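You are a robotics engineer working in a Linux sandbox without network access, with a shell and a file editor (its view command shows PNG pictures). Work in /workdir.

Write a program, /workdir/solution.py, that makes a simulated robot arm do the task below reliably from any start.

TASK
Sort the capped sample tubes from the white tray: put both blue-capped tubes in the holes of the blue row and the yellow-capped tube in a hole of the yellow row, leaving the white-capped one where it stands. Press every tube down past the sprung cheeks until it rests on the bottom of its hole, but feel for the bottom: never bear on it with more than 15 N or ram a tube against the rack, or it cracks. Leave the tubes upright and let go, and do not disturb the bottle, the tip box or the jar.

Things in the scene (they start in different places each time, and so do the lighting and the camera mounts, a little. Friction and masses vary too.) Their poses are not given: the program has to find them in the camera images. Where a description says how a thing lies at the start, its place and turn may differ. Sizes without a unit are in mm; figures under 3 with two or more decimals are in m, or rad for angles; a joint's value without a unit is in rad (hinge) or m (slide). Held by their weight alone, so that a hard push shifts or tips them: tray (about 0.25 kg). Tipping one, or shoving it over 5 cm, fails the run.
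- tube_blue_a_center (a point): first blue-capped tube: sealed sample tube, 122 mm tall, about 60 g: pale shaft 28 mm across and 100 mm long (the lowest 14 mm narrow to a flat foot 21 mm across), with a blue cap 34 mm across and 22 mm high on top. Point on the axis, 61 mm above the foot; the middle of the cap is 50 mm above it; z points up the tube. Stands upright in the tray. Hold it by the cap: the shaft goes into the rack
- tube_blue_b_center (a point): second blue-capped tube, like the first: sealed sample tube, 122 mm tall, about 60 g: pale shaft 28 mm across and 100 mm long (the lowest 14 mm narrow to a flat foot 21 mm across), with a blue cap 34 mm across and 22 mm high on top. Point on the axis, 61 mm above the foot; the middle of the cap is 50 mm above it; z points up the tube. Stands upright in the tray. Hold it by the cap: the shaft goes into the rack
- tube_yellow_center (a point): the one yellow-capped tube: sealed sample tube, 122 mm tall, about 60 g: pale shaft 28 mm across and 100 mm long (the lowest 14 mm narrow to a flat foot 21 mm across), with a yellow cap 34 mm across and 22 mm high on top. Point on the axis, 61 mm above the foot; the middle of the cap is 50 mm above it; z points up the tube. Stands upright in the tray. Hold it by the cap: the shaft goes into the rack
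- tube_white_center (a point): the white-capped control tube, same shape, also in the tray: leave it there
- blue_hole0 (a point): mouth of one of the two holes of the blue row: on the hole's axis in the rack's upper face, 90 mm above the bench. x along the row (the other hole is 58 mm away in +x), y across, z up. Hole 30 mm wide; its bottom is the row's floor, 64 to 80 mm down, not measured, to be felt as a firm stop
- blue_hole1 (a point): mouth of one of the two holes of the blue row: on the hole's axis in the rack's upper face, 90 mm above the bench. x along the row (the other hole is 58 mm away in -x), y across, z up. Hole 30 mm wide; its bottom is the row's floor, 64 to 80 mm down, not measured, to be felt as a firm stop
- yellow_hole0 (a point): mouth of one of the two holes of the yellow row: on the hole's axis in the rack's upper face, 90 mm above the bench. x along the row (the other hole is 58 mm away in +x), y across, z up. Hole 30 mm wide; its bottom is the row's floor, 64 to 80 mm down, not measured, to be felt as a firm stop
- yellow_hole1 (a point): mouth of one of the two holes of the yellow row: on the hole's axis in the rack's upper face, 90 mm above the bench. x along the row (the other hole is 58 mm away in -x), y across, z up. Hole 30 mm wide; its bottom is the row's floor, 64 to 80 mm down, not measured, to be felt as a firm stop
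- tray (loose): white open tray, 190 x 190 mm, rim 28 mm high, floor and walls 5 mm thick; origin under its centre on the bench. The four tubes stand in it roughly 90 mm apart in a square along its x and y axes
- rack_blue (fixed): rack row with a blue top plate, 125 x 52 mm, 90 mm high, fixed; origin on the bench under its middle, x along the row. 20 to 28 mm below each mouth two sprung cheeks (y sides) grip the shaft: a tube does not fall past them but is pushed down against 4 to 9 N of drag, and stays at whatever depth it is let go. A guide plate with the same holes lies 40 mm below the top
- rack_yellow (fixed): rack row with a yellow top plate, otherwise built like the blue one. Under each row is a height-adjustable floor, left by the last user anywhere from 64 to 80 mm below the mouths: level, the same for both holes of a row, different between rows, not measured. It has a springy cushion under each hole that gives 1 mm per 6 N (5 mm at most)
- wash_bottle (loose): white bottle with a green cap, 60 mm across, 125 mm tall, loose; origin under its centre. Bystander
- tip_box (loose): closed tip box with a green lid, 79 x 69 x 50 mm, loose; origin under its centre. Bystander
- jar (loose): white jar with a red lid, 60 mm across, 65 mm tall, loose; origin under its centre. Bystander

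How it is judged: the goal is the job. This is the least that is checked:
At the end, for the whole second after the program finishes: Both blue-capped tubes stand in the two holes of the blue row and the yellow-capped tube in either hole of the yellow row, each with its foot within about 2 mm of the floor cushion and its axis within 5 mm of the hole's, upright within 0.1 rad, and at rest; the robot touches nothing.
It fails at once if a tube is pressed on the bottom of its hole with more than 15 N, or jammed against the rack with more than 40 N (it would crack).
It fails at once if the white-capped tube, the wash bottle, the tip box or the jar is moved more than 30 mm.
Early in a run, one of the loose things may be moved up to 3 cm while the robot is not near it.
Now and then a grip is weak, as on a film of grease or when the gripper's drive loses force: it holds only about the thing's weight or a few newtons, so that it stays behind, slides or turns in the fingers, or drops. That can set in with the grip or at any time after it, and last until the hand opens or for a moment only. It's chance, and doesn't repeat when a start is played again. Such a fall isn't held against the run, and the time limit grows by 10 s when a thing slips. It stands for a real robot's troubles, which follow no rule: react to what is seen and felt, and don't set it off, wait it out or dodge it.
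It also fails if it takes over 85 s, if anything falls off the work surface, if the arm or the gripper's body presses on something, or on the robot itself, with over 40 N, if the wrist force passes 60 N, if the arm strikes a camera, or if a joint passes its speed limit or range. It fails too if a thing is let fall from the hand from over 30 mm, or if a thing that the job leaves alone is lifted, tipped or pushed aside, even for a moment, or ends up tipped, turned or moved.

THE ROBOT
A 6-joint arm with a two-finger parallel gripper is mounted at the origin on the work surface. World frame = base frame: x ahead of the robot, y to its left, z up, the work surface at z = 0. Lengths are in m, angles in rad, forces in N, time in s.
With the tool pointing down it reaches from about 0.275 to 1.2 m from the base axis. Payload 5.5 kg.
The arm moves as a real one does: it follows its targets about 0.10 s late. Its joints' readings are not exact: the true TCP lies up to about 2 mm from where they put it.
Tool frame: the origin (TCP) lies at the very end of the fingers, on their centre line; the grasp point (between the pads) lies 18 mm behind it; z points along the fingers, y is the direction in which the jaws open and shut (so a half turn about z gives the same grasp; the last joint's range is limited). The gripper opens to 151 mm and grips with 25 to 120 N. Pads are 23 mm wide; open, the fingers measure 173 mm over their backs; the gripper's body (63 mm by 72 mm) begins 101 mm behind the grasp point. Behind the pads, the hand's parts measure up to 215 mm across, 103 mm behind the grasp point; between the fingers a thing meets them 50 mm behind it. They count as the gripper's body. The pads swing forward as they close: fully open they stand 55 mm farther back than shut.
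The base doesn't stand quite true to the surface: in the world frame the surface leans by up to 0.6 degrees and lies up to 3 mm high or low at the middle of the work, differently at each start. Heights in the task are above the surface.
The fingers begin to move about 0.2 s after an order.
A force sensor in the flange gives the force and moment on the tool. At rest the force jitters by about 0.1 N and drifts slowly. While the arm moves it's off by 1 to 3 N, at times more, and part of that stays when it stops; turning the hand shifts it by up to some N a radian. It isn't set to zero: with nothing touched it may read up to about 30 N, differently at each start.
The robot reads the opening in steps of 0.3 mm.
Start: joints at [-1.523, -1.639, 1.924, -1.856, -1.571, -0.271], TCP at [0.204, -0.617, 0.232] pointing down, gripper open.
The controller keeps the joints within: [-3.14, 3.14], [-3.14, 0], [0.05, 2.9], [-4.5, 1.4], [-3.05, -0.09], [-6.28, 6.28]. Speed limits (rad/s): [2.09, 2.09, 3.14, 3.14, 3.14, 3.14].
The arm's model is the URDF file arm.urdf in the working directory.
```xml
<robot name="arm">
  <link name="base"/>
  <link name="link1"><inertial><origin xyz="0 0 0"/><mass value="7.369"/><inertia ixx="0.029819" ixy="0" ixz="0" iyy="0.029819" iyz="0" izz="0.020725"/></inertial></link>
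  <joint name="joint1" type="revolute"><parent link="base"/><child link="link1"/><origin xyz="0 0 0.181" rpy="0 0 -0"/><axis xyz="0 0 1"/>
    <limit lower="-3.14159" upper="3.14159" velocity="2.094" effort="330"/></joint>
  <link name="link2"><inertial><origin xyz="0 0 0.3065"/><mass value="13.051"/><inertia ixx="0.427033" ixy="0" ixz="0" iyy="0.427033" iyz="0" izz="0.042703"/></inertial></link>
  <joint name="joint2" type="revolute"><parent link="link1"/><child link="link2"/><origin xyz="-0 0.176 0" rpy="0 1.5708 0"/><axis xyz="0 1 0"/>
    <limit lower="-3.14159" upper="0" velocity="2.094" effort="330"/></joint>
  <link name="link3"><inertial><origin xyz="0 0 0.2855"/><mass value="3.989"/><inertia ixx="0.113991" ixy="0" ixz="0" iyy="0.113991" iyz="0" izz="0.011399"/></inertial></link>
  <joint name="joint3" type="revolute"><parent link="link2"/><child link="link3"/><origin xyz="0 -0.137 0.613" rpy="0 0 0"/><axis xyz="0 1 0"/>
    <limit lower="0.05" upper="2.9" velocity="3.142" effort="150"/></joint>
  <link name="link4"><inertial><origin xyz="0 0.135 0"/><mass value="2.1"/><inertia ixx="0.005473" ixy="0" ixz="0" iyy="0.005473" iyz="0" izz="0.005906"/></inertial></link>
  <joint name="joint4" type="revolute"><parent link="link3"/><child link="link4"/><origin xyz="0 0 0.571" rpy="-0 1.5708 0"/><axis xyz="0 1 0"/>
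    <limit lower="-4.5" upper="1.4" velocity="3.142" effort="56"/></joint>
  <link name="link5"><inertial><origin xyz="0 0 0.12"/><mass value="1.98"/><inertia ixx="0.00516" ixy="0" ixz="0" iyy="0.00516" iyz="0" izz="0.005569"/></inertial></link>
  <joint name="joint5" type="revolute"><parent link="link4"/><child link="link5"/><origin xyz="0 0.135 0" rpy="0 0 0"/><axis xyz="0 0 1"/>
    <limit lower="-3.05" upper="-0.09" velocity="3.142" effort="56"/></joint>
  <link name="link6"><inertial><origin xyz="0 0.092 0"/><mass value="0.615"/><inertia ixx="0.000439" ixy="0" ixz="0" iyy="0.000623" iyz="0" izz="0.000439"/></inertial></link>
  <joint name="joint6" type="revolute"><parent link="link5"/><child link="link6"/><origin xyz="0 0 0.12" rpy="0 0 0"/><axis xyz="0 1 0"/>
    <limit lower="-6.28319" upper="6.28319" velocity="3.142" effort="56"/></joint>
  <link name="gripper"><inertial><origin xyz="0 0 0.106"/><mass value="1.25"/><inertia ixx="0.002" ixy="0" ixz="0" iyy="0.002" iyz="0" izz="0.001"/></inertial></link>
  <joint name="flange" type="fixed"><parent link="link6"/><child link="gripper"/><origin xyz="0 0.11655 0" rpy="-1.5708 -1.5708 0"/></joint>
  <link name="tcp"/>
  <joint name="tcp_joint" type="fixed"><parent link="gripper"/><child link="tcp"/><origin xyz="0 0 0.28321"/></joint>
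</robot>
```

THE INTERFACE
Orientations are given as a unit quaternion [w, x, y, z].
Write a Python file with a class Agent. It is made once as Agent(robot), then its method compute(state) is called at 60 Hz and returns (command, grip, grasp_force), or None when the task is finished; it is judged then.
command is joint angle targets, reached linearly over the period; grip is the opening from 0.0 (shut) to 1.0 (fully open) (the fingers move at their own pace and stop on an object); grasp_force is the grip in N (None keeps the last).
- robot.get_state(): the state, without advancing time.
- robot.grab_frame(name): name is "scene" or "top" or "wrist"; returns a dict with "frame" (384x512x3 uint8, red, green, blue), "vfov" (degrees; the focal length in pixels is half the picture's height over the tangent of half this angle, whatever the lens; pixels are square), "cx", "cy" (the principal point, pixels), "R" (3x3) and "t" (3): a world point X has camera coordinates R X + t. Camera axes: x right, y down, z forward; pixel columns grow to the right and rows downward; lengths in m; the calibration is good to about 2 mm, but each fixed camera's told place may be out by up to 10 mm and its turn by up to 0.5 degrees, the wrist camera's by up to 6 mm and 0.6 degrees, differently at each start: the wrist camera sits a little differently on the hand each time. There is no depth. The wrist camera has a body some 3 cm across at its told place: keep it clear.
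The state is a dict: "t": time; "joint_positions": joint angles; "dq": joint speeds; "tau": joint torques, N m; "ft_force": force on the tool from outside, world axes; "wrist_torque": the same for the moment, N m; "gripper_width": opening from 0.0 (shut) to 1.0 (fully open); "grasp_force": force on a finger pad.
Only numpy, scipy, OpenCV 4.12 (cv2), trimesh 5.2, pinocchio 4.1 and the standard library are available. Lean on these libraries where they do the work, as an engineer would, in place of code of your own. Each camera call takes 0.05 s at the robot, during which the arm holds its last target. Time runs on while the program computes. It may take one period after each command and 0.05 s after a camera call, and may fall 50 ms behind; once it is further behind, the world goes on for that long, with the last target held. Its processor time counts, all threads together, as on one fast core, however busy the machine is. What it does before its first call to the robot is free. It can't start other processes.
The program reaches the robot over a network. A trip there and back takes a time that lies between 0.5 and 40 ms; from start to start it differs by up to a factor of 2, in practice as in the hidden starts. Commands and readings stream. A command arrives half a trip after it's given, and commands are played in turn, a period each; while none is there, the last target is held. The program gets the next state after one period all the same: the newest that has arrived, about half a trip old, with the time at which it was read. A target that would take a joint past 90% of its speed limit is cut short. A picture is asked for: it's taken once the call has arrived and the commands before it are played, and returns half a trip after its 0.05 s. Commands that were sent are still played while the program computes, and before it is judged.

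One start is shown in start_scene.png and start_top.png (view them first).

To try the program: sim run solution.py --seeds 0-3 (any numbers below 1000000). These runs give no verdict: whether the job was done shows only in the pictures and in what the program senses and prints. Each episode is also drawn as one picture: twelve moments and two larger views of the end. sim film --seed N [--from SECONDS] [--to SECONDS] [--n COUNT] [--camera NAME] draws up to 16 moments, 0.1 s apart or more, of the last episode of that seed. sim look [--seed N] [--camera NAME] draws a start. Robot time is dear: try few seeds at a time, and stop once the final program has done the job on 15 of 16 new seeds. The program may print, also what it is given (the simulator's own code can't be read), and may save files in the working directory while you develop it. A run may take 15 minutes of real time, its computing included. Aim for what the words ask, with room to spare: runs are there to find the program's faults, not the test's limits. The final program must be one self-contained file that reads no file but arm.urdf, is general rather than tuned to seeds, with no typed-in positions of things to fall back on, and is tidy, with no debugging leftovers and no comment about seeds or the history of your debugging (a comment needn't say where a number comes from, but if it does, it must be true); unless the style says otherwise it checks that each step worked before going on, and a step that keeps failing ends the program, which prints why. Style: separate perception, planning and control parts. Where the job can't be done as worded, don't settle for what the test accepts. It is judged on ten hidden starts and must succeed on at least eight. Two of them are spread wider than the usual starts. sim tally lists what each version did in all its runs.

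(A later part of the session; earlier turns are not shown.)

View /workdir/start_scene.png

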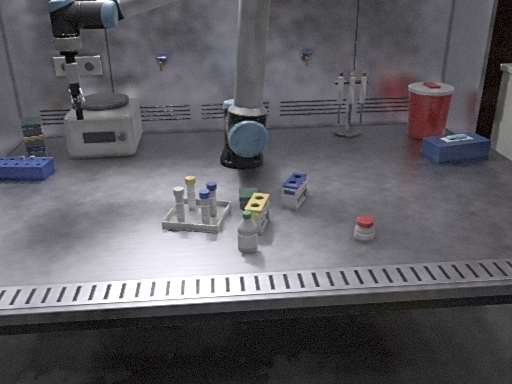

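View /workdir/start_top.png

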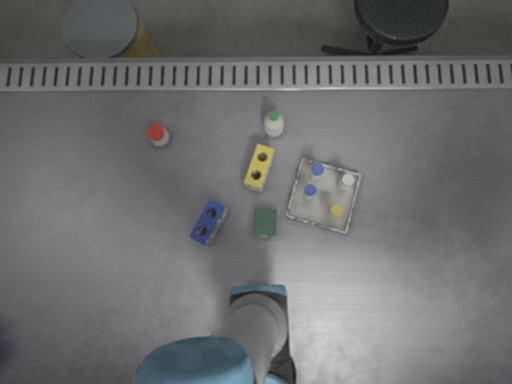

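```bash
cd /workdir; cat > solution.py <<'E'
"""Sort capped sample tubes from a tray into two rack rows, feeling for the bottom of each hole.

Perception  finds the things, calibrates the wrist camera on the racks and watches the tube in the fingers.
Planner     chooses hand poses and carrying heights that keep clear of everything known.
Arm         moves and feels.
Agent       strings the steps together, checks each of them and recovers from slips and drops.
"""
from collections import deque
from dataclasses import dataclass, field
from itertools import product

import cv2
import numpy as np
import pinocchio as pin
from scipy.ndimage import gaussian_filter1d
from scipy.optimize import least_squares

cv2.setNumThreads(1)

DT = 1 / 60
UP = np.array([0.0, 0.0, 1.0])

# Sizes of the things, m.
TUBE_LENGTH, SHAFT_RADIUS, FOOT_RADIUS = 0.122, 0.014, 0.0105
CAP_RADIUS, CAP_HEIGHT = 0.017, 0.022
CAP_SEEN_RADIUS = 0.0165  # between the ribs
CAP_ABOVE_FOOT = 0.111  # middle of the cap
TRAY_HALF, TRAY_RIM, TRAY_FLOOR = 0.095, 0.028, 0.005
RACK_HALF, RACK_HEIGHT, PLATE_THICKNESS = (0.0625, 0.026), 0.090, 0.008
HOLE_RADIUS, HOLE_PITCH = 0.015, 0.058
CHEEK_DEPTH = 0.032  # of the foot of a tube that rests on the cheeks
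FLOOR_DEPTHS = (0.064, 0.080)
DEPTH_MARGIN = 0.005

# The hand.
MAX_OPENING, OPENING = 0.151, 0.052
GRIP_FORCE, FIRM_GRIP_FORCE = 40.0, 80.0
GRASP_DEPTH = 0.020  # from the middle of the cap to the TCP
NEAREST_REACH = 0.30

# Feeling for the bottom.
FEEL_SPEED = 0.006
FLOOR_RISE = 3.5  # N over the cheeks' drag
PRESS_LIMIT = 13.0  # N, drag included

TRIES = 5


class Setback(Exception):
    """A step did not work; it may be tried again."""


class Failure(Exception):
    """The job cannot be finished."""


# ------------------------------------------------------------------ geometry

def unit(v):
    return v / np.linalg.norm(v)


def wrap(angle):
    return (angle + np.pi) % (2 * np.pi) - np.pi


def direction(yaw, pitch=0.0):
    return np.array([np.cos(yaw) * np.cos(pitch), np.sin(yaw) * np.cos(pitch), np.sin(pitch)])


def pose(position, rotation):
    T = np.eye(4)
    T[:3, :3], T[:3, 3] = rotation, position
    return T


def apply(T, points):
    return points @ T[:3, :3].T + T[:3, 3]


def shifted(T, offset):
    return pose(T[:3, 3] + offset, T[:3, :3])


def about_z(yaw):
    return pin.exp3(UP * yaw)


def downward(yaw, tilt=0.0):
    """Tool orientation pointing down with its x axis at `yaw`, the fingers then tilted towards that axis."""
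    return about_z(yaw) @ np.diag([1.0, -1.0, -1.0]) @ pin.exp3(np.array([0.0, tilt, 0.0]))


def heading(T):
    """The yaw of `downward` that has the same jaw axis as T."""
    return np.arctan2(T[0, 1], -T[1, 1])


def cylinder(start, axis, length, radius, rings=2, count=32):
    """Points on evenly spaced rings round a cylinder."""
    a = unit(np.cross(axis, [1.0, 0.0, 0.0] if abs(axis[0]) < 0.8 else UP))
    turn = np.linspace(0, 2 * np.pi, count, endpoint=False)[:, None]
    ring = start + radius * (np.cos(turn) * a + np.sin(turn) * np.cross(axis, a))
    return np.vstack([ring + axis * s for s in np.linspace(0, length, rings)])


@dataclass(eq=False)
class Rack:
    colour: str
    centre: np.ndarray  # middle of the upper face
    yaw: float

    def mouth(self, hole):
        return self.centre + direction(self.yaw) * HOLE_PITCH * (hole - 0.5)

    def corners(self, depth=0.0):
        x, y = RACK_HALF
        local = np.array([[x, y, -depth], [-x, y, -depth], [-x, -y, -depth], [x, -y, -depth]])
        return self.centre + local @ about_z(self.yaw).T


@dataclass(eq=False)
class Tube:
    colour: str
    cap: np.ndarray  # middle of the cap
    axis: np.ndarray = field(default_factory=UP.copy)  # from foot to cap
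    sightings: list = field(default_factory=list)
    hole: int | None = None  # the hole it stands in
    lost: bool = False  # its pose is only a guess
    setbacks: int = 0

    @property
    def foot(self):
        return self.cap - self.axis * CAP_ABOVE_FOOT


@dataclass
class Hold:
    """How a tube sits in the fingers: slid towards the fingertips, and turned about the jaws' axis."""
    slide: float = 0.0
    tilt: float = 0.0

    def point(self, below_cap, radius=0.0):
        """In the tool frame, a point of the tube's axis or, at `radius`, of its side towards the camera."""
        along = np.array([np.sin(self.tilt), 0.0, np.cos(self.tilt)])
        across = np.array([np.cos(self.tilt), 0.0, -np.sin(self.tilt)])
        return UP * (self.slide - GRASP_DEPTH) + np.multiply.outer(below_cap, along) + radius * across

    @property
    def cap(self):
        return self.point(0.0)

    @property
    def foot(self):
        return self.point(CAP_ABOVE_FOOT)

    def placing(self, foot, yaw):
        """The hand pose that holds the tube upright with its foot at `foot`."""
        R = downward(yaw, -self.tilt)
        return pose(foot - R @ self.foot, R)


# ---------------------------------------------------------------- perception

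class View:
    """One white-balanced picture with its camera model."""

    def __init__(self, shot, correction):
        self.image = cv2.GaussianBlur(shot["frame"].astype(np.float32), (0, 0), 0.7)
        sample = self.image[::6, ::6].reshape(-1, 3) + 1
        self.image /= np.median(sample / sample.mean(1, keepdims=True), axis=0)
        self.R, self.t = np.array(shot["R"]), np.array(shot["t"])
        self.focal = self.image.shape[0] / 2 / np.tan(np.radians(shot["vfov"]) / 2)
        self.principal = np.array([shot["cx"], shot["cy"]])
        self.correction = correction  # shift (3), turn (3) and radial distortion (1) on top of the told values

    def extrinsics(self):
        turn = pin.exp3(self.correction[3:6])
        return turn @ self.R, turn @ self.t + self.correction[:3]

    @property
    def eye(self):
        R, t = self.extrinsics()
        return -R.T @ t

    def project(self, points):
        R, t = self.extrinsics()
        local = points @ R.T + t
        u = local[..., :2] / local[..., 2:]
        return u * (1 + self.correction[6] * (u * u).sum(-1, keepdims=True)) * self.focal + self.principal

    def rays(self, pixels):
        u = (pixels - self.principal) / self.focal
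        u = u / (1 + self.correction[6] * (u * u).sum(-1, keepdims=True))
        return np.concatenate([u, np.ones_like(u[..., :1])], axis=-1) @ self.extrinsics()[0]

    def at_height(self, pixels, z):
        """Where the pixels' rays cross the level z."""
        rays, eye = self.rays(pixels), self.eye
        return eye + rays * (z - eye[2]) / rays[..., 2:]

    def scale(self, point):
        """Pixels per metre at a point."""
        R, t = self.extrinsics()
        return self.focal / (R @ point + t)[2]

    def brightness(self):
        return np.log(cv2.cvtColor(self.image, cv2.COLOR_RGB2GRAY) + 10)

    def chroma(self, colour):
        """How strongly each pixel shows the colour: outright, relative to its brightness, and as a mask."""
        r, g, b = cv2.split(self.image)
        if colour == "blue":
            strength, hue_fits = b - (r + g) / 2, b - g > 1.3 * (g - r)
        elif colour == "yellow":
            strength, hue_fits = (r + g) / 2 - b, np.abs(r - g) < 0.7 * (g - b)
        elif colour == "green":
            strength, hue_fits = g - (r + b) / 2, g > np.maximum(r, b) + 5
        else:
            strength, hue_fits = r - (g + b) / 2, r - g > 2 * (g - b)
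        saturation = strength / (np.maximum(np.maximum(r, g), b) + 40)
        mask = ((saturation > (0.08 if colour == "green" else 0.14)) & hue_fits).astype(np.uint8)
        return strength, saturation, cv2.morphologyEx(mask, cv2.MORPH_OPEN, np.ones((3, 3), np.uint8))

    def outlines(self, colour, min_length=40, ignore=()):
        """Sub-pixel outlines of the coloured patches, as (points, is_hole), outside the bodies in `ignore`."""
        strength, _, mask = self.chroma(colour)
        for body in ignore:
            hull = cv2.convexHull(np.clip(self.project(body), -4000, 4000).round().astype(np.int32))
            cv2.fillConvexPoly(mask, hull, 0)
            cv2.polylines(mask, [hull], True, 0, 4)
        contours, tree = cv2.findContours(mask, cv2.RETR_CCOMP, cv2.CHAIN_APPROX_NONE)
        steps = np.arange(-3, 3.6, 0.5)
        found = []
        for i, contour in enumerate(contours):
            if len(contour) < min_length:
                continue
            p = contour[:, 0].astype(float)
            along = np.roll(p, -3, 0) - np.roll(p, 3, 0)
            normal = along[:, ::-1] * [-1, 1] / (np.linalg.norm(along, axis=1)[:, None] + 1e-6)
            profile = sample_at(strength, p[:, None] + normal[:, None] * steps[:, None])
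            fall = np.maximum(-np.diff(profile, axis=1), 0) ** 2
            p += normal * ((fall * (steps[1:] - 0.25)).sum(1) / (fall.sum(1) + 1e-6))[:, None]
            p = p[(p > 4).all(1) & (p < np.array(mask.shape[::-1]) - 5).all(1)]
            if len(p) >= min_length / 2:
                found.append((p, tree[0, i, 3] >= 0))
        return found

    def patches(self, colour, z):
        """The coloured patches on the level z within the arm's reach, as (centre, length, width, yaw)."""
        found = []
        for points, is_hole in self.outlines(colour, 16):
            (x, y), (a, b), angle = cv2.minAreaRect(self.at_height(points, z)[:, :2].astype(np.float32))
            if not is_hole and within_work([x, y]):
                found.append((np.array([x, y, z]), max(a, b), min(a, b), np.radians(angle + 90 * (a < b))))
        return found


def within_work(point):
    """Whether a point lies ahead of the robot and within its reach."""
    return abs(np.arctan2(point[1], point[0])) < 1.15 and 0.25 < np.hypot(point[0], point[1]) < 1.05


def sample_at(image, pixels):
    return cv2.remap(image, pixels.astype(np.float32), None, cv2.INTER_LINEAR, borderMode=cv2.BORDER_REPLICATE)


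def enclosing_circle(points):
    centre, radius = cv2.minEnclosingCircle(points.astype(np.float32))
    return np.array(centre), radius


def outside(model, points):
    """Signed distance of image points from the convex hull of the model's image points."""
    hull = model[cv2.convexHull(model.astype(np.float32), returnPoints=False)[:, 0]]
    edge = np.roll(hull, -1, 0) - hull
    normal = edge[:, ::-1] * [1, -1] / np.linalg.norm(edge, axis=1)[:, None]
    return (points @ normal.T - (hull * normal).sum(1)).max(1)


def robust_fit(residuals, start, spread, scales):
    """Least squares with a Cauchy loss at each of the `scales` in turn, and a Gaussian prior about `start`."""
    def cost(x, scale):
        r = residuals(x)
        return np.r_[np.sign(r) * scale * np.sqrt(np.log1p((r / scale) ** 2)), (x - start) / spread]

    x = start
    for scale in scales:
        x = least_squares(cost, x, args=(scale,), method="lm", x_scale=spread, ftol=1e-4, max_nfev=12 * len(x)).x
    return x


def plate_misfit(view, rack, points, hole):
    """Pixel errors of an outline of a rack's plate; edges where its side wall shows count for less."""
    if hole is None:
        top = outside(view.project(rack.corners()), points)
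        both = outside(view.project(np.r_[rack.corners(), rack.corners(PLATE_THICKNESS / 2)]), points)
    else:
        rim = cylinder(rack.mouth(hole), UP, 0.0, HOLE_RADIUS, rings=1)
        top = outside(view.project(rim), points)
        both = np.maximum(top, outside(view.project(rim - UP * PLATE_THICKNESS), points))
    return both / (1 + 2 * np.abs(top - both))


def cap_body(cap, axis):
    return cylinder(cap - axis * CAP_HEIGHT / 2, axis, CAP_HEIGHT, CAP_SEEN_RADIUS)


def cap_misfit(sightings, cap, axis):
    body = cap_body(cap, axis)
    return np.concatenate([outside(view.project(body), points) for view, points in sightings])


def shaft_evidence(view, cap, axes):
    """For each of the axes, how clearly the picture shows a pale shaft running that way from the cap."""
    spine = cap - axes[:, None] * np.linspace(0.02, 0.092, 16)[:, None]
    across = np.cross(axes[:, None], spine - view.eye)
    across /= np.linalg.norm(across, axis=-1, keepdims=True)
    image, total = view.brightness(), 0.0
    for side in (-1, 1):
        inner, outer = (sample_at(image, view.project(spine + side * across * (SHAFT_RADIUS + gap)))
                        for gap in (-0.002, 0.002))
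        edge = np.tanh((inner - outer) / 0.15).mean(1)
        total += np.maximum(edge, -0.5 * edge)
    return total + np.tanh((sample_at(image, view.project(spine)) - np.median(image[::8, ::8])) / 0.4).mean(1) / 2


def find_rim(view, colour, cap, axis, shifts):
    """Which of the shifts up a tube's axis puts the cap's lower rim on its edge against the pale shaft.

    That edge shows whatever lies behind the tube. Returns None if there is no such edge.
    """
    toward = unit(np.cross(np.cross(axis, view.eye - cap), axis))
    turn = np.linspace(-0.4, 0.4, 13)[:, None]
    rim = cap - axis * CAP_HEIGHT / 2 + CAP_SEEN_RADIUS * (np.cos(turn) * toward + np.sin(turn) * np.cross(axis, toward))
    pixels = view.project(rim + shifts[:, None, None] * axis)
    inward = unit(pixels[-1, 6] - pixels[0, 6])
    saturation = view.chroma(colour)[1]
    before, after, side, top = (sample_at(saturation, pixels + inward * k).mean(1) for k in (-1, 1, 4, 18))
    step = np.maximum(after - before, 0)
    merit = step * (side > 0.12) * (top > 0.15) * (side > 0.4 * top) / (np.abs(side) + 0.1)
    if merit.max() < 0.1:
        return None
    best = (merit * (1 + 0.5 * (np.abs(shifts) < 0.003))).argmax()
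    near = np.linalg.norm(pixels[:, 6] - pixels[best, 6], axis=1) < 2.5
    return np.average(shifts[near], weights=step[near] ** 2)


class HoldGauge:
    """Tells how a tube has moved in the fingers since a picture taken at the grasp."""

    SHIFTS = np.arange(-0.034, 0.042, 0.00025)
    STATIONS = np.arange(0.022, 0.086, 0.0005)  # along the shaft, below the middle of the cap
    TILTS = np.radians(np.arange(-12, 25.1, 0.25))

    def __init__(self, colour, view, hand):
        self.colour = colour
        self.first = self.rim_slide(view, hand)
        if abs(self.first) > 0.012:
            raise Setback("the fingers hold the cap too high or too low")
        self.markings = self.shaft_markings(view, hand, [Hold(self.first)])[0]

    def rim_slide(self, view, hand):
        shift = find_rim(view, self.colour, apply(hand, Hold().cap), -hand[:3, 2], self.SHIFTS)
        if shift is None:
            raise Setback("the cap is not seen between the fingers")
        return -shift

    def shaft_markings(self, view, hand, holds):
        """The normalised pattern of light and dark along the shaft, as it would be for each of the holds."""
        spine = view.project(apply(hand, np.array([h.point(self.STATIONS, SHAFT_RADIUS) for h in holds])))
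        image = view.brightness()
        detail = np.tanh((image - cv2.GaussianBlur(image, (0, 0), 2.0)) / 0.06)
        pattern = sum(sample_at(detail, spine + [du, du * du / 42]) for du in range(-8, 9, 2))
        pattern -= gaussian_filter1d(pattern, 20, axis=1)
        return pattern / (np.linalg.norm(pattern, axis=1, keepdims=True) + 1e-9)

    def measure(self, view, hand, with_tilt=False):
        slide = self.rim_slide(view, hand)
        if not with_tilt:
            return Hold(slide - self.first)
        # A turn moves the rim too: each tilt gets the slide that keeps the rim on the ray where it is seen.
        eye = (view.eye - hand[:3, 3]) @ hand[:3, :3]
        ray = Hold(slide).point(CAP_HEIGHT / 2, CAP_SEEN_RADIUS) - eye
        rims = [Hold(0.0, tilt).point(CAP_HEIGHT / 2, CAP_SEEN_RADIUS) - eye for tilt in self.TILTS]
        holds = [Hold(rim[0] * ray[2] / ray[0] - rim[2], tilt) for rim, tilt in zip(rims, self.TILTS)]
        likeness = self.shaft_markings(view, hand, holds) @ self.markings
        best = holds[likeness.argmax()]
        if likeness.max() < max(0.5, likeness[np.abs(self.TILTS).argmin()] + 0.2):
            best = Hold(slide)
        return Hold(best.slide - self.first, best.tilt)


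class Perception:
    """Finds the things in the pictures and keeps what is known of them."""

    def __init__(self, robot):
        self.robot = robot
        self.correction = np.zeros(7)  # of the wrist camera, shared by all its views
        self.racks, self.tubes = {}, []
        self.white = self.tray = None
        self.bystanders = []  # (middle of the top, radius)
        self.plate_outlines = []

    def look(self, camera="wrist"):
        return View(self.robot.grab_frame(camera), self.correction if camera == "wrist" else np.zeros(7))

    @property
    def bench(self):
        return np.mean([rack.centre[2] for rack in self.racks.values()]) - RACK_HEIGHT

    def ground(self, point):
        """The height of the bench or the tray's floor under a point."""
        local = (point - self.tray[:3, 3]) @ self.tray[:3, :3]
        return self.bench + TRAY_FLOOR * (np.abs(local[:2]).max() < TRAY_HALF)

    def survey(self):
        """Rough places of everything from the overhead camera."""
        view = self.look("top")
        self.tubes = []
        for colour, count in (("blue", 2), ("yellow", 1)):
            plates = [p for p in view.patches(colour, RACK_HEIGHT) if 0.1 < p[1] < 0.16 and 0.035 < p[2] < 0.08]
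            caps = [p for p in view.patches(colour, TRAY_FLOOR + CAP_ABOVE_FOOT) if 0.02 < p[2] and p[1] < 0.06]
            if not plates or len(caps) < count:
                raise Setback(f"the overhead camera shows {len(plates)} {colour} rows and {len(caps)} {colour} caps")
            centre, _, _, yaw = min(plates, key=lambda p: abs(p[1] - 2 * RACK_HALF[0]))
            self.racks[colour] = Rack(colour, centre, yaw)
            caps.sort(key=lambda p: abs(p[2] - 2 * CAP_RADIUS))
            self.tubes += [Tube(colour, p[0]) for p in caps[:count]]
        self.note_bystanders(view)
        self.infer_tray()

    def note_bystanders(self, view):
        """The bottle, the tip box and the jar, by the colour and size of their lids."""
        for colour, height, radius, smallest, largest in (
                ("green", 0.125, 0.030, 0.015, 0.045), ("green", 0.050, 0.050, 0.055, 0.110), ("red", 0.065, 0.030, 0.045, 0.090)):
            for top, length, width, _ in view.patches(colour, self.bench + height):
                if smallest < width and length < largest:
                    self.bystanders = [b for b in self.bystanders if np.linalg.norm(b[0] - top) > 0.045] + [(top, radius)]

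    def infer_tray(self):
        """The white tube and the tray, from the square that the four tubes form."""
        caps = [tube.cap for tube in self.tubes]
        corner = max(range(3), key=lambda i: np.linalg.norm(caps[i - 1] - caps[i - 2]))
        a, b = caps[corner - 1], caps[corner - 2]
        self.white = Tube("white", a + b - caps[corner])
        yaw = np.arctan2((a - b)[1], (a - b)[0]) + np.pi / 4
        self.tray = pose([*(a + b)[:2] / 2, self.bench], about_z(yaw))

    def note_plates(self):
        """Take a wrist picture and keep the plates' outlines in it."""
        view = self.look()
        for rack in self.racks.values():
            outlines = view.outlines(rack.colour)
            middle = view.project(rack.centre)
            shells = [p for p, is_hole in outlines
                      if not is_hole and len(p) > 200 and np.linalg.norm(p.mean(0) - middle) < 45]
            if not shells:
                continue
            shell = max(shells, key=len)
            self.plate_outlines.append((view, rack.colour, shell[::4], None))
            mouths = view.project(np.array([rack.mouth(0), rack.mouth(1)])) + shell.mean(0) - middle
            for points, is_hole in outlines:
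                off = np.linalg.norm(mouths - points.mean(0), axis=1)
                if is_hole and off.min() < 25:
                    self.plate_outlines.append((view, rack.colour, points[::3], int(off.argmin())))

    def calibrate(self):
        """Fit the racks and the wrist camera's mounting together to the kept outlines."""
        outlines, self.plate_outlines = self.plate_outlines, []
        rough = self.racks

        def adopt(x):
            self.correction[:] = x[:7]
            return {colour: Rack(colour, p[:3], p[3]) for colour, p in zip(rough, x[7:].reshape(-1, 4))}

        def residuals(x):
            racks = adopt(x)
            return np.concatenate([plate_misfit(view, racks[c], points, hole) for view, c, points, hole in outlines])

        start = [0.0] * 7
        for colour, rack in rough.items():
            middles = [cv2.minAreaRect(view.at_height(points, RACK_HEIGHT)[:, :2].astype(np.float32))[0]
                       for view, c, points, hole in outlines if c == colour and hole is None]
            if len(middles) < 2:
                raise Setback(f"the wrist camera did not see the {colour} row twice")
            start += [*np.median(middles, axis=0), RACK_HEIGHT, rack.yaw]
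        spread = [0.003] * 3 + [0.005] * 3 + [0.02] + [0.02, 0.02, 0.003, 0.1] * 2
        x = robust_fit(residuals, np.array(start), np.array(spread), (3.0, 0.5))
        error = np.median(np.abs(residuals(x)))
        if error > 0.6:
            self.correction[:] = 0
            raise Setback(f"the rows fit their pictures badly ({error:.1f} px)")
        self.racks = adopt(x)
        overhead_error = np.mean([self.racks[c].centre - rough[c].centre for c in rough], axis=0)
        for point in [tube.cap for tube in self.tubes] + [top for top, _ in self.bystanders]:
            point += overhead_error
        self.infer_tray()

    def cap_outline(self, view, tube, reach):
        """The cap-sized outline nearest to where the tube's cap should show, within `reach` of there."""
        rack = self.racks[tube.colour]
        known = [np.r_[rack.corners(), rack.corners(RACK_HEIGHT if tube.lost else 0.02)]]
        if tube.lost:
            known += [cap_body(t.cap, t.axis) for t in self.tubes if t.colour == tube.colour and not t.lost]
        scale, expected, best = view.scale(tube.cap), view.project(tube.cap), None
        for points, is_hole in view.outlines(tube.colour, 36, known):
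            centre, radius = enclosing_circle(points)
            off = np.linalg.norm(centre - expected) / scale
            plump = cv2.contourArea(points.astype(np.float32)) > radius ** 2
            if (not is_hole and plump and 0.6 < radius / scale / CAP_RADIUS < 1.8 and off < reach
                    and within_work(view.at_height(centre, tube.cap[2]))):
                best, reach = points, off
        return best

    def sight_standing(self, view, tube):
        """Refine the place of a standing tube; False if it is not seen standing near there."""
        points = self.cap_outline(view, tube, 0.05)
        if points is None:
            return False
        start = view.at_height(enclosing_circle(points)[0], tube.cap[2])
        earlier = tube.sightings[-1:] if np.linalg.norm(start - tube.cap) < 0.004 else []
        sightings = earlier + [(view, points[::2])]
        cap = robust_fit(lambda x: cap_misfit(sightings, x, UP), start, np.array([0.01, 0.01, 0.001]), (1.5, 0.5))
        if np.mean(np.abs(cap_misfit(sightings[-1:], cap, UP)) < 1.2) < 0.45:
            return False
        tube.cap, tube.sightings = cap, sightings[:1]
        return True

    def sight_stray(self, view, tube, reach):
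        """Look for a lost tube's cap; returns the sighting, or None."""
        points = self.cap_outline(view, tube, reach)
        if points is None:
            return None
        tube.cap = view.at_height(enclosing_circle(points)[0], tube.cap[2])
        return view, points

    def fit_stray(self, tube, sightings):
        """The pose of a tube that may lie any way, from its cap and shaft in several pictures."""
        crosses = [pin.skew(unit(view.rays(enclosing_circle(points)[0]))) for view, points in sightings]
        eyes = np.concatenate([cross @ view.eye for cross, (view, _) in zip(crosses, sightings)])
        cap = np.linalg.lstsq(np.vstack(crosses), eyes, rcond=None)[0]
        ground = self.ground(cap)
        if abs(cap[2] - ground - CAP_ABOVE_FOOT) < 0.007 and self.settle_cap(tube, sightings, cap, UP):
            return
        steepest = np.arcsin(np.clip((cap[2] - self.bench - 0.005) / CAP_ABOVE_FOOT, 0, 1))
        coarse = product(np.radians(np.arange(0, 360, 4)), np.arange(steepest, -0.6, -0.08))
        axes = np.array([direction(*angles) for angles in coarse])
        evidence = sum(shaft_evidence(view, cap, axes) for view, _ in sightings) / len(sightings)
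        likely = np.argsort(-evidence)[:40]
        misfit = [np.minimum(np.abs(cap_misfit(sightings, cap, axes[i])), 3).mean() for i in likely]
        axis = axes[likely[np.argmax(evidence[likely] - misfit)]]
        if not self.settle_cap(tube, sightings, cap, axis):
            raise Setback("the fallen tube's pictures do not agree")
        yaw, pitch = np.arctan2(axis[1], axis[0]), np.arcsin(axis[2])
        resting = np.arcsin(np.clip((tube.cap[2] - self.ground(tube.foot) - SHAFT_RADIUS) / 0.097, -1, 1))
        if abs(pitch - resting) < 0.17:
            pitch = resting
        axes = np.array([direction(yaw + turn, pitch) for turn in np.radians(np.arange(-6, 6.1, 0.5))])
        tube.axis = axes[np.argmax(sum(shaft_evidence(view, tube.cap, axes) for view, _ in sightings))]

    @staticmethod
    def settle_cap(tube, sightings, cap, axis):
        """Fit the cap's place for a given axis, and adopt both if the pictures agree with them."""
        cap = robust_fit(lambda x: cap_misfit(sightings, x, axis), cap, np.full(3, 0.01), (2.0, 0.7))
        if np.mean(np.abs(cap_misfit(sightings, cap, axis)) < 1.5) < 0.5:
            return False
        tube.cap, tube.axis, tube.sightings = cap, axis, []
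        return True

    def cap_rise(self, tube):
        """How much higher than expected the cap of a tube in a hole stands, or None if it is not seen."""
        return find_rim(self.look(), tube.colour, tube.cap, UP, np.arange(-0.02, 0.03, 0.00025))


# ------------------------------------------------------------------ planning

class Kinematics:
    def __init__(self):
        self.model = pin.buildModelFromUrdf("arm.urdf")
        self.data = self.model.createData()
        self.tcp = self.model.getFrameId("tcp")

    def forward(self, q):
        pin.framesForwardKinematics(self.model, self.data, q)
        return self.data.oMf[self.tcp].homogeneous.copy()

    def inverse(self, T, q):
        for _ in range(30):
            now = self.forward(q)
            error = np.r_[T[:3, 3] - now[:3, 3], pin.log3(T[:3, :3] @ now[:3, :3].T)]
            if np.abs(error).max() < 1e-6:
                if np.all((q > self.model.lowerPositionLimit + 0.03) & (q < self.model.upperPositionLimit - 0.03)):
                    return q
                break
            J = pin.computeFrameJacobian(self.model, self.data, q, self.tcp, pin.LOCAL_WORLD_ALIGNED)
            q = q + np.clip(np.linalg.lstsq(J, error, rcond=None)[0], -0.5, 0.5)
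        raise Setback(f"the hand cannot reach {T[:3, 3].round(3)}")

    def line(self, q, goal):
        """The straight way to `goal` as a function of 0..1, and the joints at each tenth of it."""
        start = self.forward(q)
        turn = wrap(heading(goal) - heading(start))
        if abs(q[5] - turn) > 5.2:
            turn -= np.sign(turn) * 2 * np.pi
        lean = pin.log3((about_z(turn) @ start[:3, :3]).T @ goal[:3, :3])

        def way(u):
            return pose(start[:3, 3] + u * (goal - start)[:3, 3], about_z(u * turn) @ start[:3, :3] @ pin.exp3(u * lean))

        joints = [q]
        for u in np.linspace(0.1, 1, 10):
            joints.append(self.inverse(way(u), joints[-1]))
        return way, np.array(joints)

    def follow_safely(self, q, goals):
        """The joints after passing the goals, or None if the wrist would come near the bench or the arm."""
        for goal in goals:
            try:
                joints = self.line(q, goal)[1]
            except Setback:
                return None
            for q in joints[2::2]:
                self.forward(q)
                wrist = np.array([self.data.oMi[i].translation for i in (4, 5, 6)])
                if wrist[:, 2].min() < 0.21 or np.hypot(*wrist[:, :2].T).min() < 0.27 or abs(q[4] + np.pi / 2) > 1.1:
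                    return None
        return q


class Planner:
    """Chooses hand poses and heights that keep clear of what is known."""

    TURNING_HEIGHT = 0.29  # of the TCP, where a held tube can be swung round above everything

    def __init__(self, scene, kinematics):
        self.scene, self.kinematics = scene, kinematics

    def obstacles(self, skip=None):
        """Points on the surfaces of the known things."""
        scene = self.scene
        clouds = [cylinder(tube.foot, tube.axis, TUBE_LENGTH, CAP_RADIUS, 9, 10)
                  for tube in scene.tubes + [scene.white] if tube is not skip]
        clouds += [cylinder(top, -UP, top[2] - scene.bench, radius, 7, 20) for top, radius in scene.bystanders]
        rim = apply(scene.tray, np.array([[1, 1, 0], [-1, 1, 0], [-1, -1, 0], [1, -1, 0]]) * (TRAY_HALF - 0.0025))
        loops = [rim + UP * TRAY_RIM, rim + UP * TRAY_RIM / 2]
        loops += [rack.corners(depth) for rack in scene.racks.values() for depth in np.linspace(0, 0.08, 6)]
        clouds += [np.linspace(loop, np.roll(loop, 1, 0), 16).reshape(-1, 3) for loop in loops]
        return np.vstack(clouds)

    @staticmethod
    def clearance(hand, points, opening=OPENING):
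        """Least distance from the points to the hand, which is modelled as boxes in the tool frame."""
        boxes = (((0.0, 0.0, -0.027), (0.012, opening / 2 + 0.012, 0.023)),  # fingers
                 ((0.0, 0.0, -0.085), (0.018, opening / 2 + 0.048, 0.040)),  # their links
                 ((0.0, 0.0, -0.200), (0.040, 0.075, 0.085)),  # body
                 ((0.100, 0.0, -0.223), (0.025, 0.040, 0.025)),  # camera
                 ((0.0, 0.0, -0.400), (0.075, 0.075, 0.115)))  # wrist
        local = (points - hand[:3, 3]) @ hand[:3, :3]
        gaps = [np.abs(local - centre) - half for centre, half in boxes]
        return min((np.linalg.norm(np.maximum(g, 0), axis=1) + np.minimum(g.max(1), 0)).min() for g in gaps)

    @staticmethod
    def viewpoint(point, yaw, distance, tilt=0.0):
        """A hand pose that shows `point` in the upper part of the wrist picture, clear of the fingers."""
        R = downward(yaw, tilt)
        tcp = point - R @ [0.06, 0.0, distance]
        tcp[:2] *= max(1.0, NEAREST_REACH / np.hypot(*tcp[:2]))
        return pose(tcp, R)

    def free_height(self, start, goal, skip=None):
        """A height that clears everything beside the straight way from start to goal."""
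        points = self.obstacles(skip)
        way = (goal - start)[:2]
        share = np.clip((points[:, :2] - start[:2]) @ way / (way @ way + 1e-9), 0, 1)
        near = np.linalg.norm(points[:, :2] - start[:2] - share[:, None] * way, axis=1) < 0.08
        return points[near, 2].max(initial=self.scene.bench + 0.02) + 0.03

    def grasp_yaw(self, tube, current):
        """The turn of the hand that leaves most room round a standing tube's cap."""
        points = self.obstacles(tube)
        points = points[points[:, 2] > tube.cap[2] - 0.04]

        def merit(yaw):
            return min(self.clearance(Hold().placing(tube.foot, yaw), points), 0.03) - 0.004 * abs(yaw - current)

        return max(current + np.radians(np.arange(-90, 91, 10)), key=merit)

    def insertion_yaw(self, tube, hole, current):
        """Jaws across the row, unless something stands in the way of that."""
        rack = self.scene.racks[tube.colour]
        points = self.obstacles(tube)
        points = points[points[:, 2] > rack.centre[2] + 0.005]
        foot = rack.mouth(hole) - UP * FLOOR_DEPTHS[1]

        def merit(yaw):
            room = self.clearance(Hold().placing(foot, yaw), points)
            return min(room, 0.012) - 0.005 * abs(np.sin(yaw - rack.yaw)) - 0.0005 * abs(wrap(yaw - current))

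        return max(rack.yaw + np.radians(np.arange(0, 360, 15)), key=merit)

    def free_spots(self, tube, near):
        """Bare places on the bench among the things, the roomy ones near `near` first."""
        points = self.obstacles(tube)[::3, :2]
        low, high = points.min(0) - [0.0, 0.12], points.max(0) + [-0.03, 0.12]
        spots = []
        for x, y in product(np.arange(low[0], high[0], 0.03), np.arange(low[1], high[1], 0.03)):
            spot = np.array([x, y, self.scene.bench])
            room = np.linalg.norm(points - spot[:2], axis=1).min()
            if room > 0.06 and np.hypot(x, y) > NEAREST_REACH + 0.08 and self.scene.ground(spot) == spot[2]:
                spots.append((np.linalg.norm(spot[:2] - near[:2]) - 4 * min(room, 0.13), spot))
        return [spot for _, spot in sorted(spots, key=lambda s: s[0])]

    def raised(self, hand):
        return shifted(hand, UP * (self.scene.bench + self.TURNING_HEIGHT - hand[2, 3]))

    def set_down(self, tube, hold, q):
        """A hand pose that stands the held tube on a bare place and can be reached from q, or None."""
        hand, points = self.kinematics.forward(q), self.obstacles(tube)
        for spot in self.free_spots(tube, hand[:3, 3])[:40:4]:
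            for turn in sorted(np.radians(np.arange(-180, 180, 30)), key=abs):
                goal = hold.placing(spot, heading(hand) + turn)
                if (self.clearance(goal, points) > 0.025
                        and self.kinematics.follow_safely(q, [self.raised(goal), goal]) is not None):
                    return goal
        return None

    def fallen_grasp(self, tube, q):
        """How to take a fallen tube by its cap and stand it up, as (grasp, opening, hold, standing pose).

        The hand leans over the cap's end, so that it leans the other way once the tube is upright.
        """
        points = self.obstacles(tube)
        yaw, pitch = np.arctan2(-tube.axis[1], -tube.axis[0]), np.arcsin(tube.axis[2])
        options = []
        for turn, opening in product(np.radians([45, 55, 65, 72, 30, 15]), (OPENING, 0.044)):
            tilt = np.pi / 2 - pitch - turn
            if not -0.5 < tilt < 0.9:
                continue
            R = downward(yaw, tilt)
            height = tube.cap[2] - self.scene.ground(tube.cap)
            depth = min(GRASP_DEPTH, (height - 0.001 - 0.012 * abs(np.sin(tilt))) / np.cos(tilt))
            hold = Hold(GRASP_DEPTH - depth, turn)
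            grasp = pose(tube.cap - R @ hold.cap, R)
            room = min(self.clearance(shifted(grasp, UP * h), points, opening) for h in (0.0, 0.03, 0.06, 0.09, 0.12))
            merit = min(room, 0.015) + 0.1 * opening - 0.005 * abs(tilt - 0.55)
            if room > -0.003:
                options.append((merit, grasp, opening, hold))
        for _, grasp, opening, hold in sorted(options, key=lambda o: -o[0]):
            lifted = self.kinematics.follow_safely(q, [self.raised(grasp), grasp, self.raised(grasp)])
            standing = None if lifted is None else self.set_down(tube, hold, lifted)
            if standing is not None:
                return grasp, opening, hold, standing
        raise Setback("there is no room to take hold of the fallen tube")


# ------------------------------------------------------------------- control

class Arm:
    """Motion, grip and touch. The actions are generators that yield once per control period."""

    def __init__(self, kinematics):
        self.kinematics = kinematics
        self.state = self.q = self.target = None
        self.width, self.squeeze = OPENING, GRIP_FORCE
        self.gripping = False
        self.last_held = None  # the hand's pose when it last held something
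        self.forces = deque(maxlen=30)
        self.zero = np.zeros(3)
        self.sinking = 0.0

    def update(self, state):
        self.state = state
        self.forces.append(np.array(state["ft_force"]))
        if self.q is None:
            self.q = np.array(state["joint_positions"])
            self.target = self.hand
        if self.holding:
            self.last_held = self.hand
            if self.grip_is_weak:
                self.squeeze = FIRM_GRIP_FORCE

    def orders(self):
        return self.q, self.width / MAX_OPENING, self.squeeze

    @property
    def hand(self):
        return self.kinematics.forward(np.array(self.state["joint_positions"]))

    @property
    def opening(self):
        return self.state["gripper_width"] * MAX_OPENING

    @property
    def holding(self):
        return self.gripping and self.opening > 0.02

    @property
    def grip_is_weak(self):
        return self.state["grasp_force"] < 0.75 * GRIP_FORCE

    def force(self, count=3):
        return np.mean(list(self.forces)[-count:], axis=0) - self.zero

    def command(self, T):
        self.q, self.target = self.kinematics.inverse(T, self.q), T

    def wait(self, seconds):
        self.sinking = 0.0
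        for _ in range(round(seconds / DT)):
            yield

    def settle(self):
        """Wait until the arm has caught up with its target."""
        for _ in range(40):
            yield from self.wait(DT)
            if np.abs(self.q - self.state["joint_positions"]).max() < 2e-4:
                return

    def tare(self):
        yield from self.wait(0.15)
        self.zero = self.zero + self.force(7)

    def move(self, goal, accel=2.0, guard=None):
        """Move smoothly to `goal`; break off if the force changes by more than `guard`."""
        way, joints = self.kinematics.line(self.q, goal)
        rates = 10 * np.abs(np.diff(joints, axis=0)).max(0)
        distance = np.linalg.norm((goal - self.target)[:3, 3])
        duration = max(0.2, np.sqrt(5.8 * distance / accel), np.sqrt(5.8 * rates.max() / 10),
                       (1.875 * rates / (0.8 * self.kinematics.model.velocityLimit)).max())
        before = self.force()
        for u in np.linspace(0, 1, int(duration / DT) + 2)[1:]:
            self.command(way(u ** 3 * (10 - 15 * u + 6 * u * u)))
            yield from self.wait(DT)
            if guard and np.linalg.norm(self.force() - before) > guard:
                self.command(self.hand)
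                raise Setback("the hand met something on its way")

    def rise(self, height, accel=2.0):
        yield from self.move(shifted(self.target, UP * height), accel)

    def travel(self, goal, height, accel=2.0):
        """Go to `goal`, crossing over at no less than `height`."""
        if self.target[2, 3] < height - 0.001:
            yield from self.rise(height - self.target[2, 3], accel)
        yield from self.move(shifted(goal, UP * max(height - goal[2, 3], 0.0)), accel)
        if goal[2, 3] < height - 0.001:
            yield from self.move(goal, accel)

    def release(self):
        self.gripping, self.width, self.squeeze = False, max(self.width, OPENING), GRIP_FORCE
        for _ in range(90):
            yield from self.wait(DT)
            if self.opening > self.width - 0.004:
                return
        raise Failure("the gripper does not open")

    def close(self):
        """Shut the fingers on a cap."""
        self.width = 0.0
        yield from self.wait(0.3)
        widths = deque(maxlen=8)
        for _ in range(60):
            widths.append(self.opening)
            if len(widths) == widths.maxlen and np.ptp(widths) < 0.0004:
                break
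            yield
        if not 0.024 < self.opening < 0.04:
            raise Setback(f"the fingers closed to {self.opening * 1000:.0f} mm, not on a cap")
        self.gripping = True

    def sink(self, speed):
        """One period's step down, giving way to side forces."""
        self.sinking = min(speed, self.sinking + 0.2 * DT)
        side = self.force()[:2]
        give = np.clip(0.0006 * np.sign(side) * np.maximum(np.abs(side) - 1.0, 0), -0.005, 0.005)
        self.command(shifted(self.target, np.r_[give, -self.sinking] * DT))
        yield

    def push(self, z, speed, limit):
        """Go down to the height z; True if an upward force of `limit` stopped the hand first."""
        while self.target[2, 3] > z:
            if self.force(2)[2] > limit:
                self.command(shifted(self.target, UP * (self.hand[2, 3] - self.target[2, 3])))
                self.sinking = 0.0
                return True
            yield from self.sink(min(speed, FEEL_SPEED + np.sqrt(0.3 * (self.target[2, 3] - z))))
        return False

    def feel_floor(self, z):
        """Creep down until the force rises over the steady drag and stays there; False if z comes first."""
        drags = []
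        while self.target[2, 3] > z:
            force = self.force()[2]
            drags.append(force)
            drag = np.median(drags[10:-10]) if len(drags) > 26 else np.inf
            if force > min(drag + FLOOR_RISE, PRESS_LIMIT):
                yield from self.wait(0.2)
                load = self.force(5)[2]
                if load > min(drag + FLOOR_RISE / 2, PRESS_LIMIT - 2):
                    return True
            yield from self.sink(FEEL_SPEED)
        return False


# ------------------------------------------------------------------- the job

class Agent:
    def __init__(self, robot):
        kinematics = Kinematics()
        self.arm = Arm(kinematics)
        self.scene = Perception(robot)
        self.planner = Planner(self.scene, kinematics)
        self.hold, self.gauge = Hold(), None
        self.steps = self.job()

    def compute(self, state):
        self.arm.update(state)
        try:
            next(self.steps)
        except StopIteration:
            return None
        except (Failure, Setback) as reason:
            self.say(f"giving up: {reason}")
            return None
        return self.arm.orders()

    def say(self, text):
        print(f"{self.arm.state['t']:5.1f} s: {text}")

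    def job(self):
        for step in (self.survey, self.measure_racks, self.measure_tray):
            yield from self.persist(step)
        for tube in self.scene.tubes:
            while True:
                try:
                    yield from self.sort(tube)
                    break
                except Setback as reason:
                    tube.setbacks += 1
                    self.say(f"{tube.colour} tube: {reason}")
                    yield from self.let_go(tube)
                    if tube.setbacks > TRIES:
                        raise Failure(f"the {tube.colour} tube could not be seated: {reason}") from reason
        self.say("all three tubes are seated")

    def persist(self, step):
        for _ in range(TRIES):
            try:
                return (yield from step())
            except Setback as reason:
                self.say(str(reason))
        raise Failure(f"{step.__name__} keeps failing")

    # Finding things

    def survey(self):
        yield from self.arm.wait(0.05)
        self.scene.survey()

    def go_look(self, point, yaw, distance, tilt=0.0):
        goal = self.planner.viewpoint(point, yaw, distance, tilt)
        yield from self.arm.travel(goal, self.planner.free_height(self.arm.target[:3, 3], goal[:3, 3]), 3.0)
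        yield from self.arm.settle()

    def measure_racks(self):
        """See the racks with the hand turned and tilted, which also shows how the camera sits on it."""
        first, second = sorted(self.scene.racks.values(), key=lambda rack: rack.centre[1])
        yaw = heading(self.arm.target)
        for rack, turn, distance, tilt in ((first, 1.0, 0.14, 0.0), (second, 2.1, 0.11, 0.3),
                                           (second, 3.5, 0.08, 0.0), (first, 4.2, 0.08, 0.0)):
            yield from self.go_look(rack.centre, yaw + turn, distance, tilt)
            self.scene.note_plates()
        self.scene.calibrate()

    def measure_tray(self):
        scene = self.scene
        yield from self.go_look(scene.tray[:3, 3] + UP * TUBE_LENGTH, heading(self.arm.target) - 0.8, 0.12)
        view = scene.look()
        for tube in scene.tubes:
            if not scene.sight_standing(view, tube):
                raise Setback(f"the wrist camera does not show the {tube.colour} tube in the tray")
        scene.infer_tray()
        scene.note_bystanders(view)

    def find(self, tube):
        """Find a tube that has got away: in its hole if it fell there, else anywhere on the bench."""
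        arm, scene = self.arm, self.scene
        if tube.hole is not None:
            yield from self.hover(tube, self.planner.insertion_yaw(tube, tube.hole, heading(arm.target)))
            rise = scene.cap_rise(tube)
            if rise is not None:
                tube.cap, tube.lost = tube.cap + UP * rise, False
                return
            tube.hole = None
        guess = np.r_[tube.cap[:2], scene.bench + 0.03]
        for turn, offset in enumerate(((0, 0), (0, 0), (0, 0.25), (0, -0.25), (0.15, 0))):
            tube.cap = guess + [*offset, 0.0]
            yield from self.go_look(tube.cap, heading(arm.target) + 2.0 * (turn == 1), 0.28)
            view = scene.look()
            scene.note_bystanders(view)
            if scene.sight_stray(view, tube, 0.5):
                break
        else:
            tube.cap = guess
            raise Setback("it is nowhere to be seen")
        sightings, yaw = [], heading(arm.target)
        for offset in ((-0.01, 0.06), (-0.01, -0.06), (0.05, 0.0)):
            point = np.r_[tube.cap[:2], scene.bench] + about_z(yaw) @ [*offset, 0.0]
            yield from self.go_look(point, yaw, 0.19)
            sighting = scene.sight_stray(scene.look(), tube, 0.08)
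            sightings += [sighting] if sighting else []
        if len(sightings) < 2:
            raise Setback("its cap is hidden from the camera")
        scene.fit_stray(tube, sightings)
        tube.lost = False
        self.say(f"found the {tube.colour} tube {'standing' if tube.axis[2] == 1 else 'fallen over'}")

    # Handling a tube

    def sort(self, tube):
        if tube.lost:
            yield from self.find(tube)
        if tube.axis[2] < 1:
            yield from self.stand_up(tube)
        if tube.hole is None:
            yield from self.pick(tube)
            yield from self.insert(tube)
        else:
            yield from self.grip_in_hole(tube)
        yield from self.seat(tube)

    def hover(self, tube, yaw):
        """Bring the open hand over the cap of an upright tube."""
        goal = Hold().placing(tube.foot + UP * 0.07, yaw)
        height = self.planner.free_height(self.arm.target[:3, 3], tube.cap) - 0.01
        yield from self.arm.travel(goal, height, 3.0)
        yield from self.arm.settle()

    def grip(self, tube):
        self.hold = Hold()
        yield from self.arm.close()
        self.gauge = HoldGauge(tube.colour, self.scene.look(), self.arm.hand)

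    def check_hold(self, tube, with_tilt=False):
        """Measure how the tube now sits in the fingers; True if that is as it was gripped."""
        yield from self.arm.settle()
        if not self.arm.holding:
            raise Setback("it has left the fingers")
        self.hold = self.gauge.measure(self.scene.look(), self.arm.hand, with_tilt)
        tube.cap = apply(self.arm.hand, self.hold.cap)
        return abs(self.hold.slide) < 0.003 and abs(self.hold.tilt) < 0.03

    def pick(self, tube):
        """Take a standing tube by its cap and lift it a little to see that it comes along."""
        arm = self.arm
        yield from self.hover(tube, self.planner.grasp_yaw(tube, heading(arm.target)))
        if not self.scene.sight_standing(self.scene.look(), tube):
            tube.lost = True
            raise Setback("it is not standing where it was")
        grasp = Hold().placing(tube.foot, heading(arm.target))
        if np.linalg.norm((grasp - arm.target)[:2, 3]) > 0.003:
            yield from arm.move(shifted(grasp, UP * 0.06))
        yield from arm.move(grasp, 1.0, guard=12.0)
        try:
            yield from self.grip(tube)
            yield from arm.rise(0.008, 0.4)
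            if not (yield from self.check_hold(tube)) or arm.grip_is_weak:
                raise Setback("the grip is weak")
        except Setback:
            yield from arm.tare()
            yield from arm.push(grasp[2, 3], 0.01, 3.0)
            yield from arm.release()
            tube.cap, tube.sightings = apply(grasp, Hold().cap), []
            raise

    def depth(self, tube):
        """How far below the mouth of its row the held tube's foot is to be."""
        return self.scene.racks[tube.colour].centre[2] - apply(self.arm.target, self.hold.foot)[2]

    def level(self, tube, depth):
        """The TCP height that puts the held tube's foot at that depth."""
        return self.arm.target[2, 3] + self.depth(tube) - depth

    def free_hole(self, tube):
        taken = [t.hole for t in self.scene.tubes if t.colour == tube.colour and t is not tube]
        return next(hole for hole in (0, 1) if hole not in taken)

    def insert(self, tube):
        """Carry the tube to its row and lead its foot into a hole."""
        arm, hole = self.arm, self.free_hole(tube)
        mouth = self.scene.racks[tube.colour].mouth(hole)
        yaw = self.planner.insertion_yaw(tube, hole, heading(arm.target))
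        height = self.planner.free_height(arm.target[:3, 3], mouth, tube) + self.hold.foot[2]
        yield from arm.travel(self.hold.placing(mouth + UP * 0.03, yaw), height, 1.5)
        firm = yield from self.check_hold(tube, with_tilt=True)
        if not firm:
            self.say(f"{tube.colour} tube has slid {self.hold.slide * 1000:.0f} mm and turned {self.hold.tilt:.2f} rad")
            yield from arm.move(self.hold.placing(mouth + UP * 0.015, yaw), 0.3)
            yield from arm.settle()
        # A tube can only turn about the jaws' axis, so a missed hole is sought at right angles to that.
        for attempt, miss in enumerate((0.0, 0.006, -0.006, 0.012, -0.012)):
            if attempt:
                yield from arm.rise(0.004, 0.3)
                yield from arm.move(self.hold.placing(mouth + direction(yaw) * miss + UP * (0.001 - self.depth(tube) * 0), yaw), 0.3)
                yield from arm.settle()
            yield from arm.tare()
            for depth, speed, limit in ((-0.004 if firm else -0.012, 0.05, 4.0), (0.003, 0.008, 3.0), (0.02, 0.015, 7.0)):
                if (yield from arm.push(self.level(tube, depth), speed, limit)):
                    self.say(f"{tube.colour} tube met the rack {self.depth(tube) * 1000:.0f} mm down")
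                    break
            else:
                tube.hole = hole
                return
        raise Setback("its foot does not find the hole")

    def grip_in_hole(self, tube):
        arm = self.arm
        grasp = Hold().placing(tube.foot, heading(arm.target))
        yield from arm.move(grasp, 1.0, guard=12.0)
        yield from arm.settle()
        yield from arm.tare()
        yield from self.grip(tube)
        if self.depth(tube) > FLOOR_DEPTHS[0] - 0.012:
            yield from arm.rise(0.009, 0.1)  # a run-up, to feel the drag before the floor

    def seat(self, tube):
        """Press the tube past the cheeks onto the floor of its hole, let go, and see that it stays."""
        arm = self.arm
        nearly = FLOOR_DEPTHS[0] - DEPTH_MARGIN - 0.004
        if abs(self.hold.slide) > 0.008 or abs(self.hold.tilt) > 0.03:
            yield from arm.push(self.level(tube, CHEEK_DEPTH), 0.015, 7.0)
            tube.cap = apply(arm.target, self.hold.cap)
            raise Setback("it needs a fresh grip")
        if (yield from arm.push(self.level(tube, 0.046), 0.025, PRESS_LIMIT)):
            raise Setback("it sticks in the hole")
        slide = self.hold.slide
        yield from self.check_hold(tube)
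        if abs(self.hold.slide - slide) > 0.003:
            raise Setback("it slides in the fingers")
        if (yield from arm.push(self.level(tube, nearly), 0.02, PRESS_LIMIT)):
            raise Setback("it sticks in the hole")
        felt = yield from arm.feel_floor(self.level(tube, FLOOR_DEPTHS[1] + DEPTH_MARGIN))
        load = arm.force(5)[2]
        yield from arm.rise(0.0006)
        yield from self.check_hold(tube)
        depth = self.depth(tube)
        if abs(self.hold.slide - slide) > 0.003:
            raise Setback("it slides in the fingers")
        if not felt or depth < FLOOR_DEPTHS[0] - DEPTH_MARGIN:
            raise Setback("no floor was felt at a likely depth")
        yield from arm.release()
        yield from arm.rise(0.05)
        yield from arm.settle()
        rise = self.scene.cap_rise(tube)
        if rise is None or rise > 0.008:
            tube.lost = True
            raise Setback("it is not seen to stay down")
        self.say(f"{tube.colour} tube seated {depth * 1000:.1f} mm down, pressed with {load:.1f} N {rise*1000:.1f}")

    def stand_up(self, tube):
        """Take a fallen tube by its cap and stand it on a bare place of the bench."""
        arm = self.arm
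        tube.lost = True
        grasp, arm.width, self.hold, standing = self.planner.fallen_grasp(tube, arm.q)
        yield from arm.move(self.planner.raised(grasp), 3.0)
        yield from arm.move(shifted(grasp, UP * 0.035), 1.5, guard=15.0)
        yield from arm.settle()
        yield from arm.tare()
        touched = yield from arm.push(grasp[2, 3] + 0.006, 0.03, 5.0)
        if touched or (yield from arm.push(grasp[2, 3], 0.01, 5.0)):
            if arm.target[2, 3] > grasp[2, 3] + 0.008:
                raise Setback("the fingers met something beside it")
            yield from arm.rise(0.003)
        self.hold.slide += (arm.target[2, 3] - grasp[2, 3]) * -grasp[2, 2]
        yield from arm.close()
        yield from arm.move(self.planner.raised(grasp), 1.5)
        yield from self.set_down(tube, standing)

    def set_down(self, tube, standing):
        """Stand the held tube on the bench with the hand at `standing`, and let go."""
        arm = self.arm
        for goal in (self.planner.raised(standing), shifted(standing, UP * 0.03)):
            if not arm.holding:
                raise Setback("it has left the fingers")
            yield from arm.move(goal, 1.5)
        yield from arm.settle()
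        yield from arm.tare()
        if not (yield from arm.push(standing[2, 3] + 0.008, 0.04, 3.0)):
            yield from arm.push(standing[2, 3] - 0.012, 0.01, 2.5)
        yield from arm.settle()
        if not arm.holding:
            raise Setback("it has left the fingers")
        tube.cap = np.r_[apply(arm.hand, self.hold.cap)[:2], self.scene.bench + CAP_ABOVE_FOOT]
        tube.axis, tube.sightings, tube.lost = UP.copy(), [], False
        yield from arm.release()
        yield from arm.move(shifted(arm.target, -0.04 * arm.target[:3, 2]), 1.0)
        yield from arm.rise(0.04)

    def let_go(self, tube):
        """After a setback, leave the tube somewhere safe, or note where it was lost."""
        arm = self.arm
        if arm.holding and tube.hole is None:
            yield from arm.move(self.planner.raised(arm.target), 1.5)
            standing = self.planner.set_down(tube, self.hold, arm.q)
            if standing is None:
                raise Failure("there is no bare place to stand the tube")
            try:
                yield from self.set_down(tube, standing)
                return
            except Setback as reason:
                self.say(f"{tube.colour} tube: {reason}")
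        if arm.gripping and tube.hole is not None and arm.holding:
            tube.cap = apply(arm.hand, self.hold.cap)
        elif arm.gripping:
            hole = self.free_hole(tube) if tube.hole is None else tube.hole
            mouth = self.scene.racks[tube.colour].mouth(hole)
            tube.cap, tube.axis, tube.lost = apply(arm.last_held, self.hold.cap), UP.copy(), True
            if np.linalg.norm((tube.cap - mouth)[:2]) < 0.01:
                tube.hole, tube.cap = hole, mouth + UP * (CAP_ABOVE_FOOT - CHEEK_DEPTH)
            yield from arm.move(self.planner.raised(arm.target))
        elif tube.hole is not None:
            tube.lost = True
        yield from arm.release()
E
sed -i 's/ + UP \* (0.001 - self.depth(tube) \* 0), yaw), 0.3)/ - UP * self.depth(tube), yaw), 0.3)/' solution.py
python - <<'E'
s=open('/workdir/dev/logged.py').read()
s=s.replace("for i in (2,3)]","for i in (2,3,4)]")
s=s.replace("    def say(s,t):","""    def check_hold(s,tube,with_tilt=False):
        r=yield from super().check_hold(tube,with_tilt)
        if abs(s.hold.slide)>.001 or s.hold.tilt or s.arm.state['grasp_force']<35: s.say('   hold first %.1f slide %.1f tilt %.3f pad %.0f'%(s.gauge.first*1e3,s.hold.slide*1e3,s.hold.tilt,s.arm.state['grasp_force']))
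        return r
    def measure_racks(s):
        yield from super().measure_racks()
        s.say('   cal %s %s by %d'%((s.scene.correction*1e3).round(1),[(r.centre*1e3).round(1).tolist() for r in s.scene.racks.values()],len(s.scene.bystanders)))
    def say(s,t):""")
open('/workdir/dev/logged.py','w').write(s)
s=open('/workdir/dev/show.py').read()
s=s.replace("s['why'][0]=='cap_in_hand'","s['why'][0] in('grip','check_hold','cap_rise')")
open('/workdir/dev/show.py','w').write(s)
E
cat > dev/off.py <<'E'
import sys,time; sys.path[:0]=['/workdir','/workdir/dev']
import solution as S, numpy as np
from show import load
class R:
    def grab_frame(s,n): return s.f
for k in ['8956937','8959908','8958328']:
    D=load(k); r=R(); P=S.Perception(r); sh=D['shots']
    r.f=sh[0]; P.survey(); print(P.bystanders)
    for f in sh[1:5]: r.f=f; P.note_plates()
    t=time.process_time(); P.calibrate(); print(time.process_time()-t,P.correction.round(4),P.racks)
    r.f=sh[5]; v=P.look(); print([(P.sight_standing(v,t),t.cap.round(4)) for t in P.tubes])
    n=-1
    for f in sh[6:]:
        r.f=f; v=P.look()
        if f['why'][0]!='cap_in_hand': n+=1; g=None; print(P.sight_standing(v,P.tubes[n]),P.tubes[n].cap.round(4)); continue
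        if g is None: g=S.HoldGauge(P.tubes[n].colour,v,f['hand']); print(' first',round(g.first*1e3,1))
        else: h=g.measure(v,f['hand'],True); print('   %.1f %.1f %.1f'%(f['time'],h.slide*1e3,np.degrees(h.tilt)),end='')
    print()
E
python dev/off.py
```

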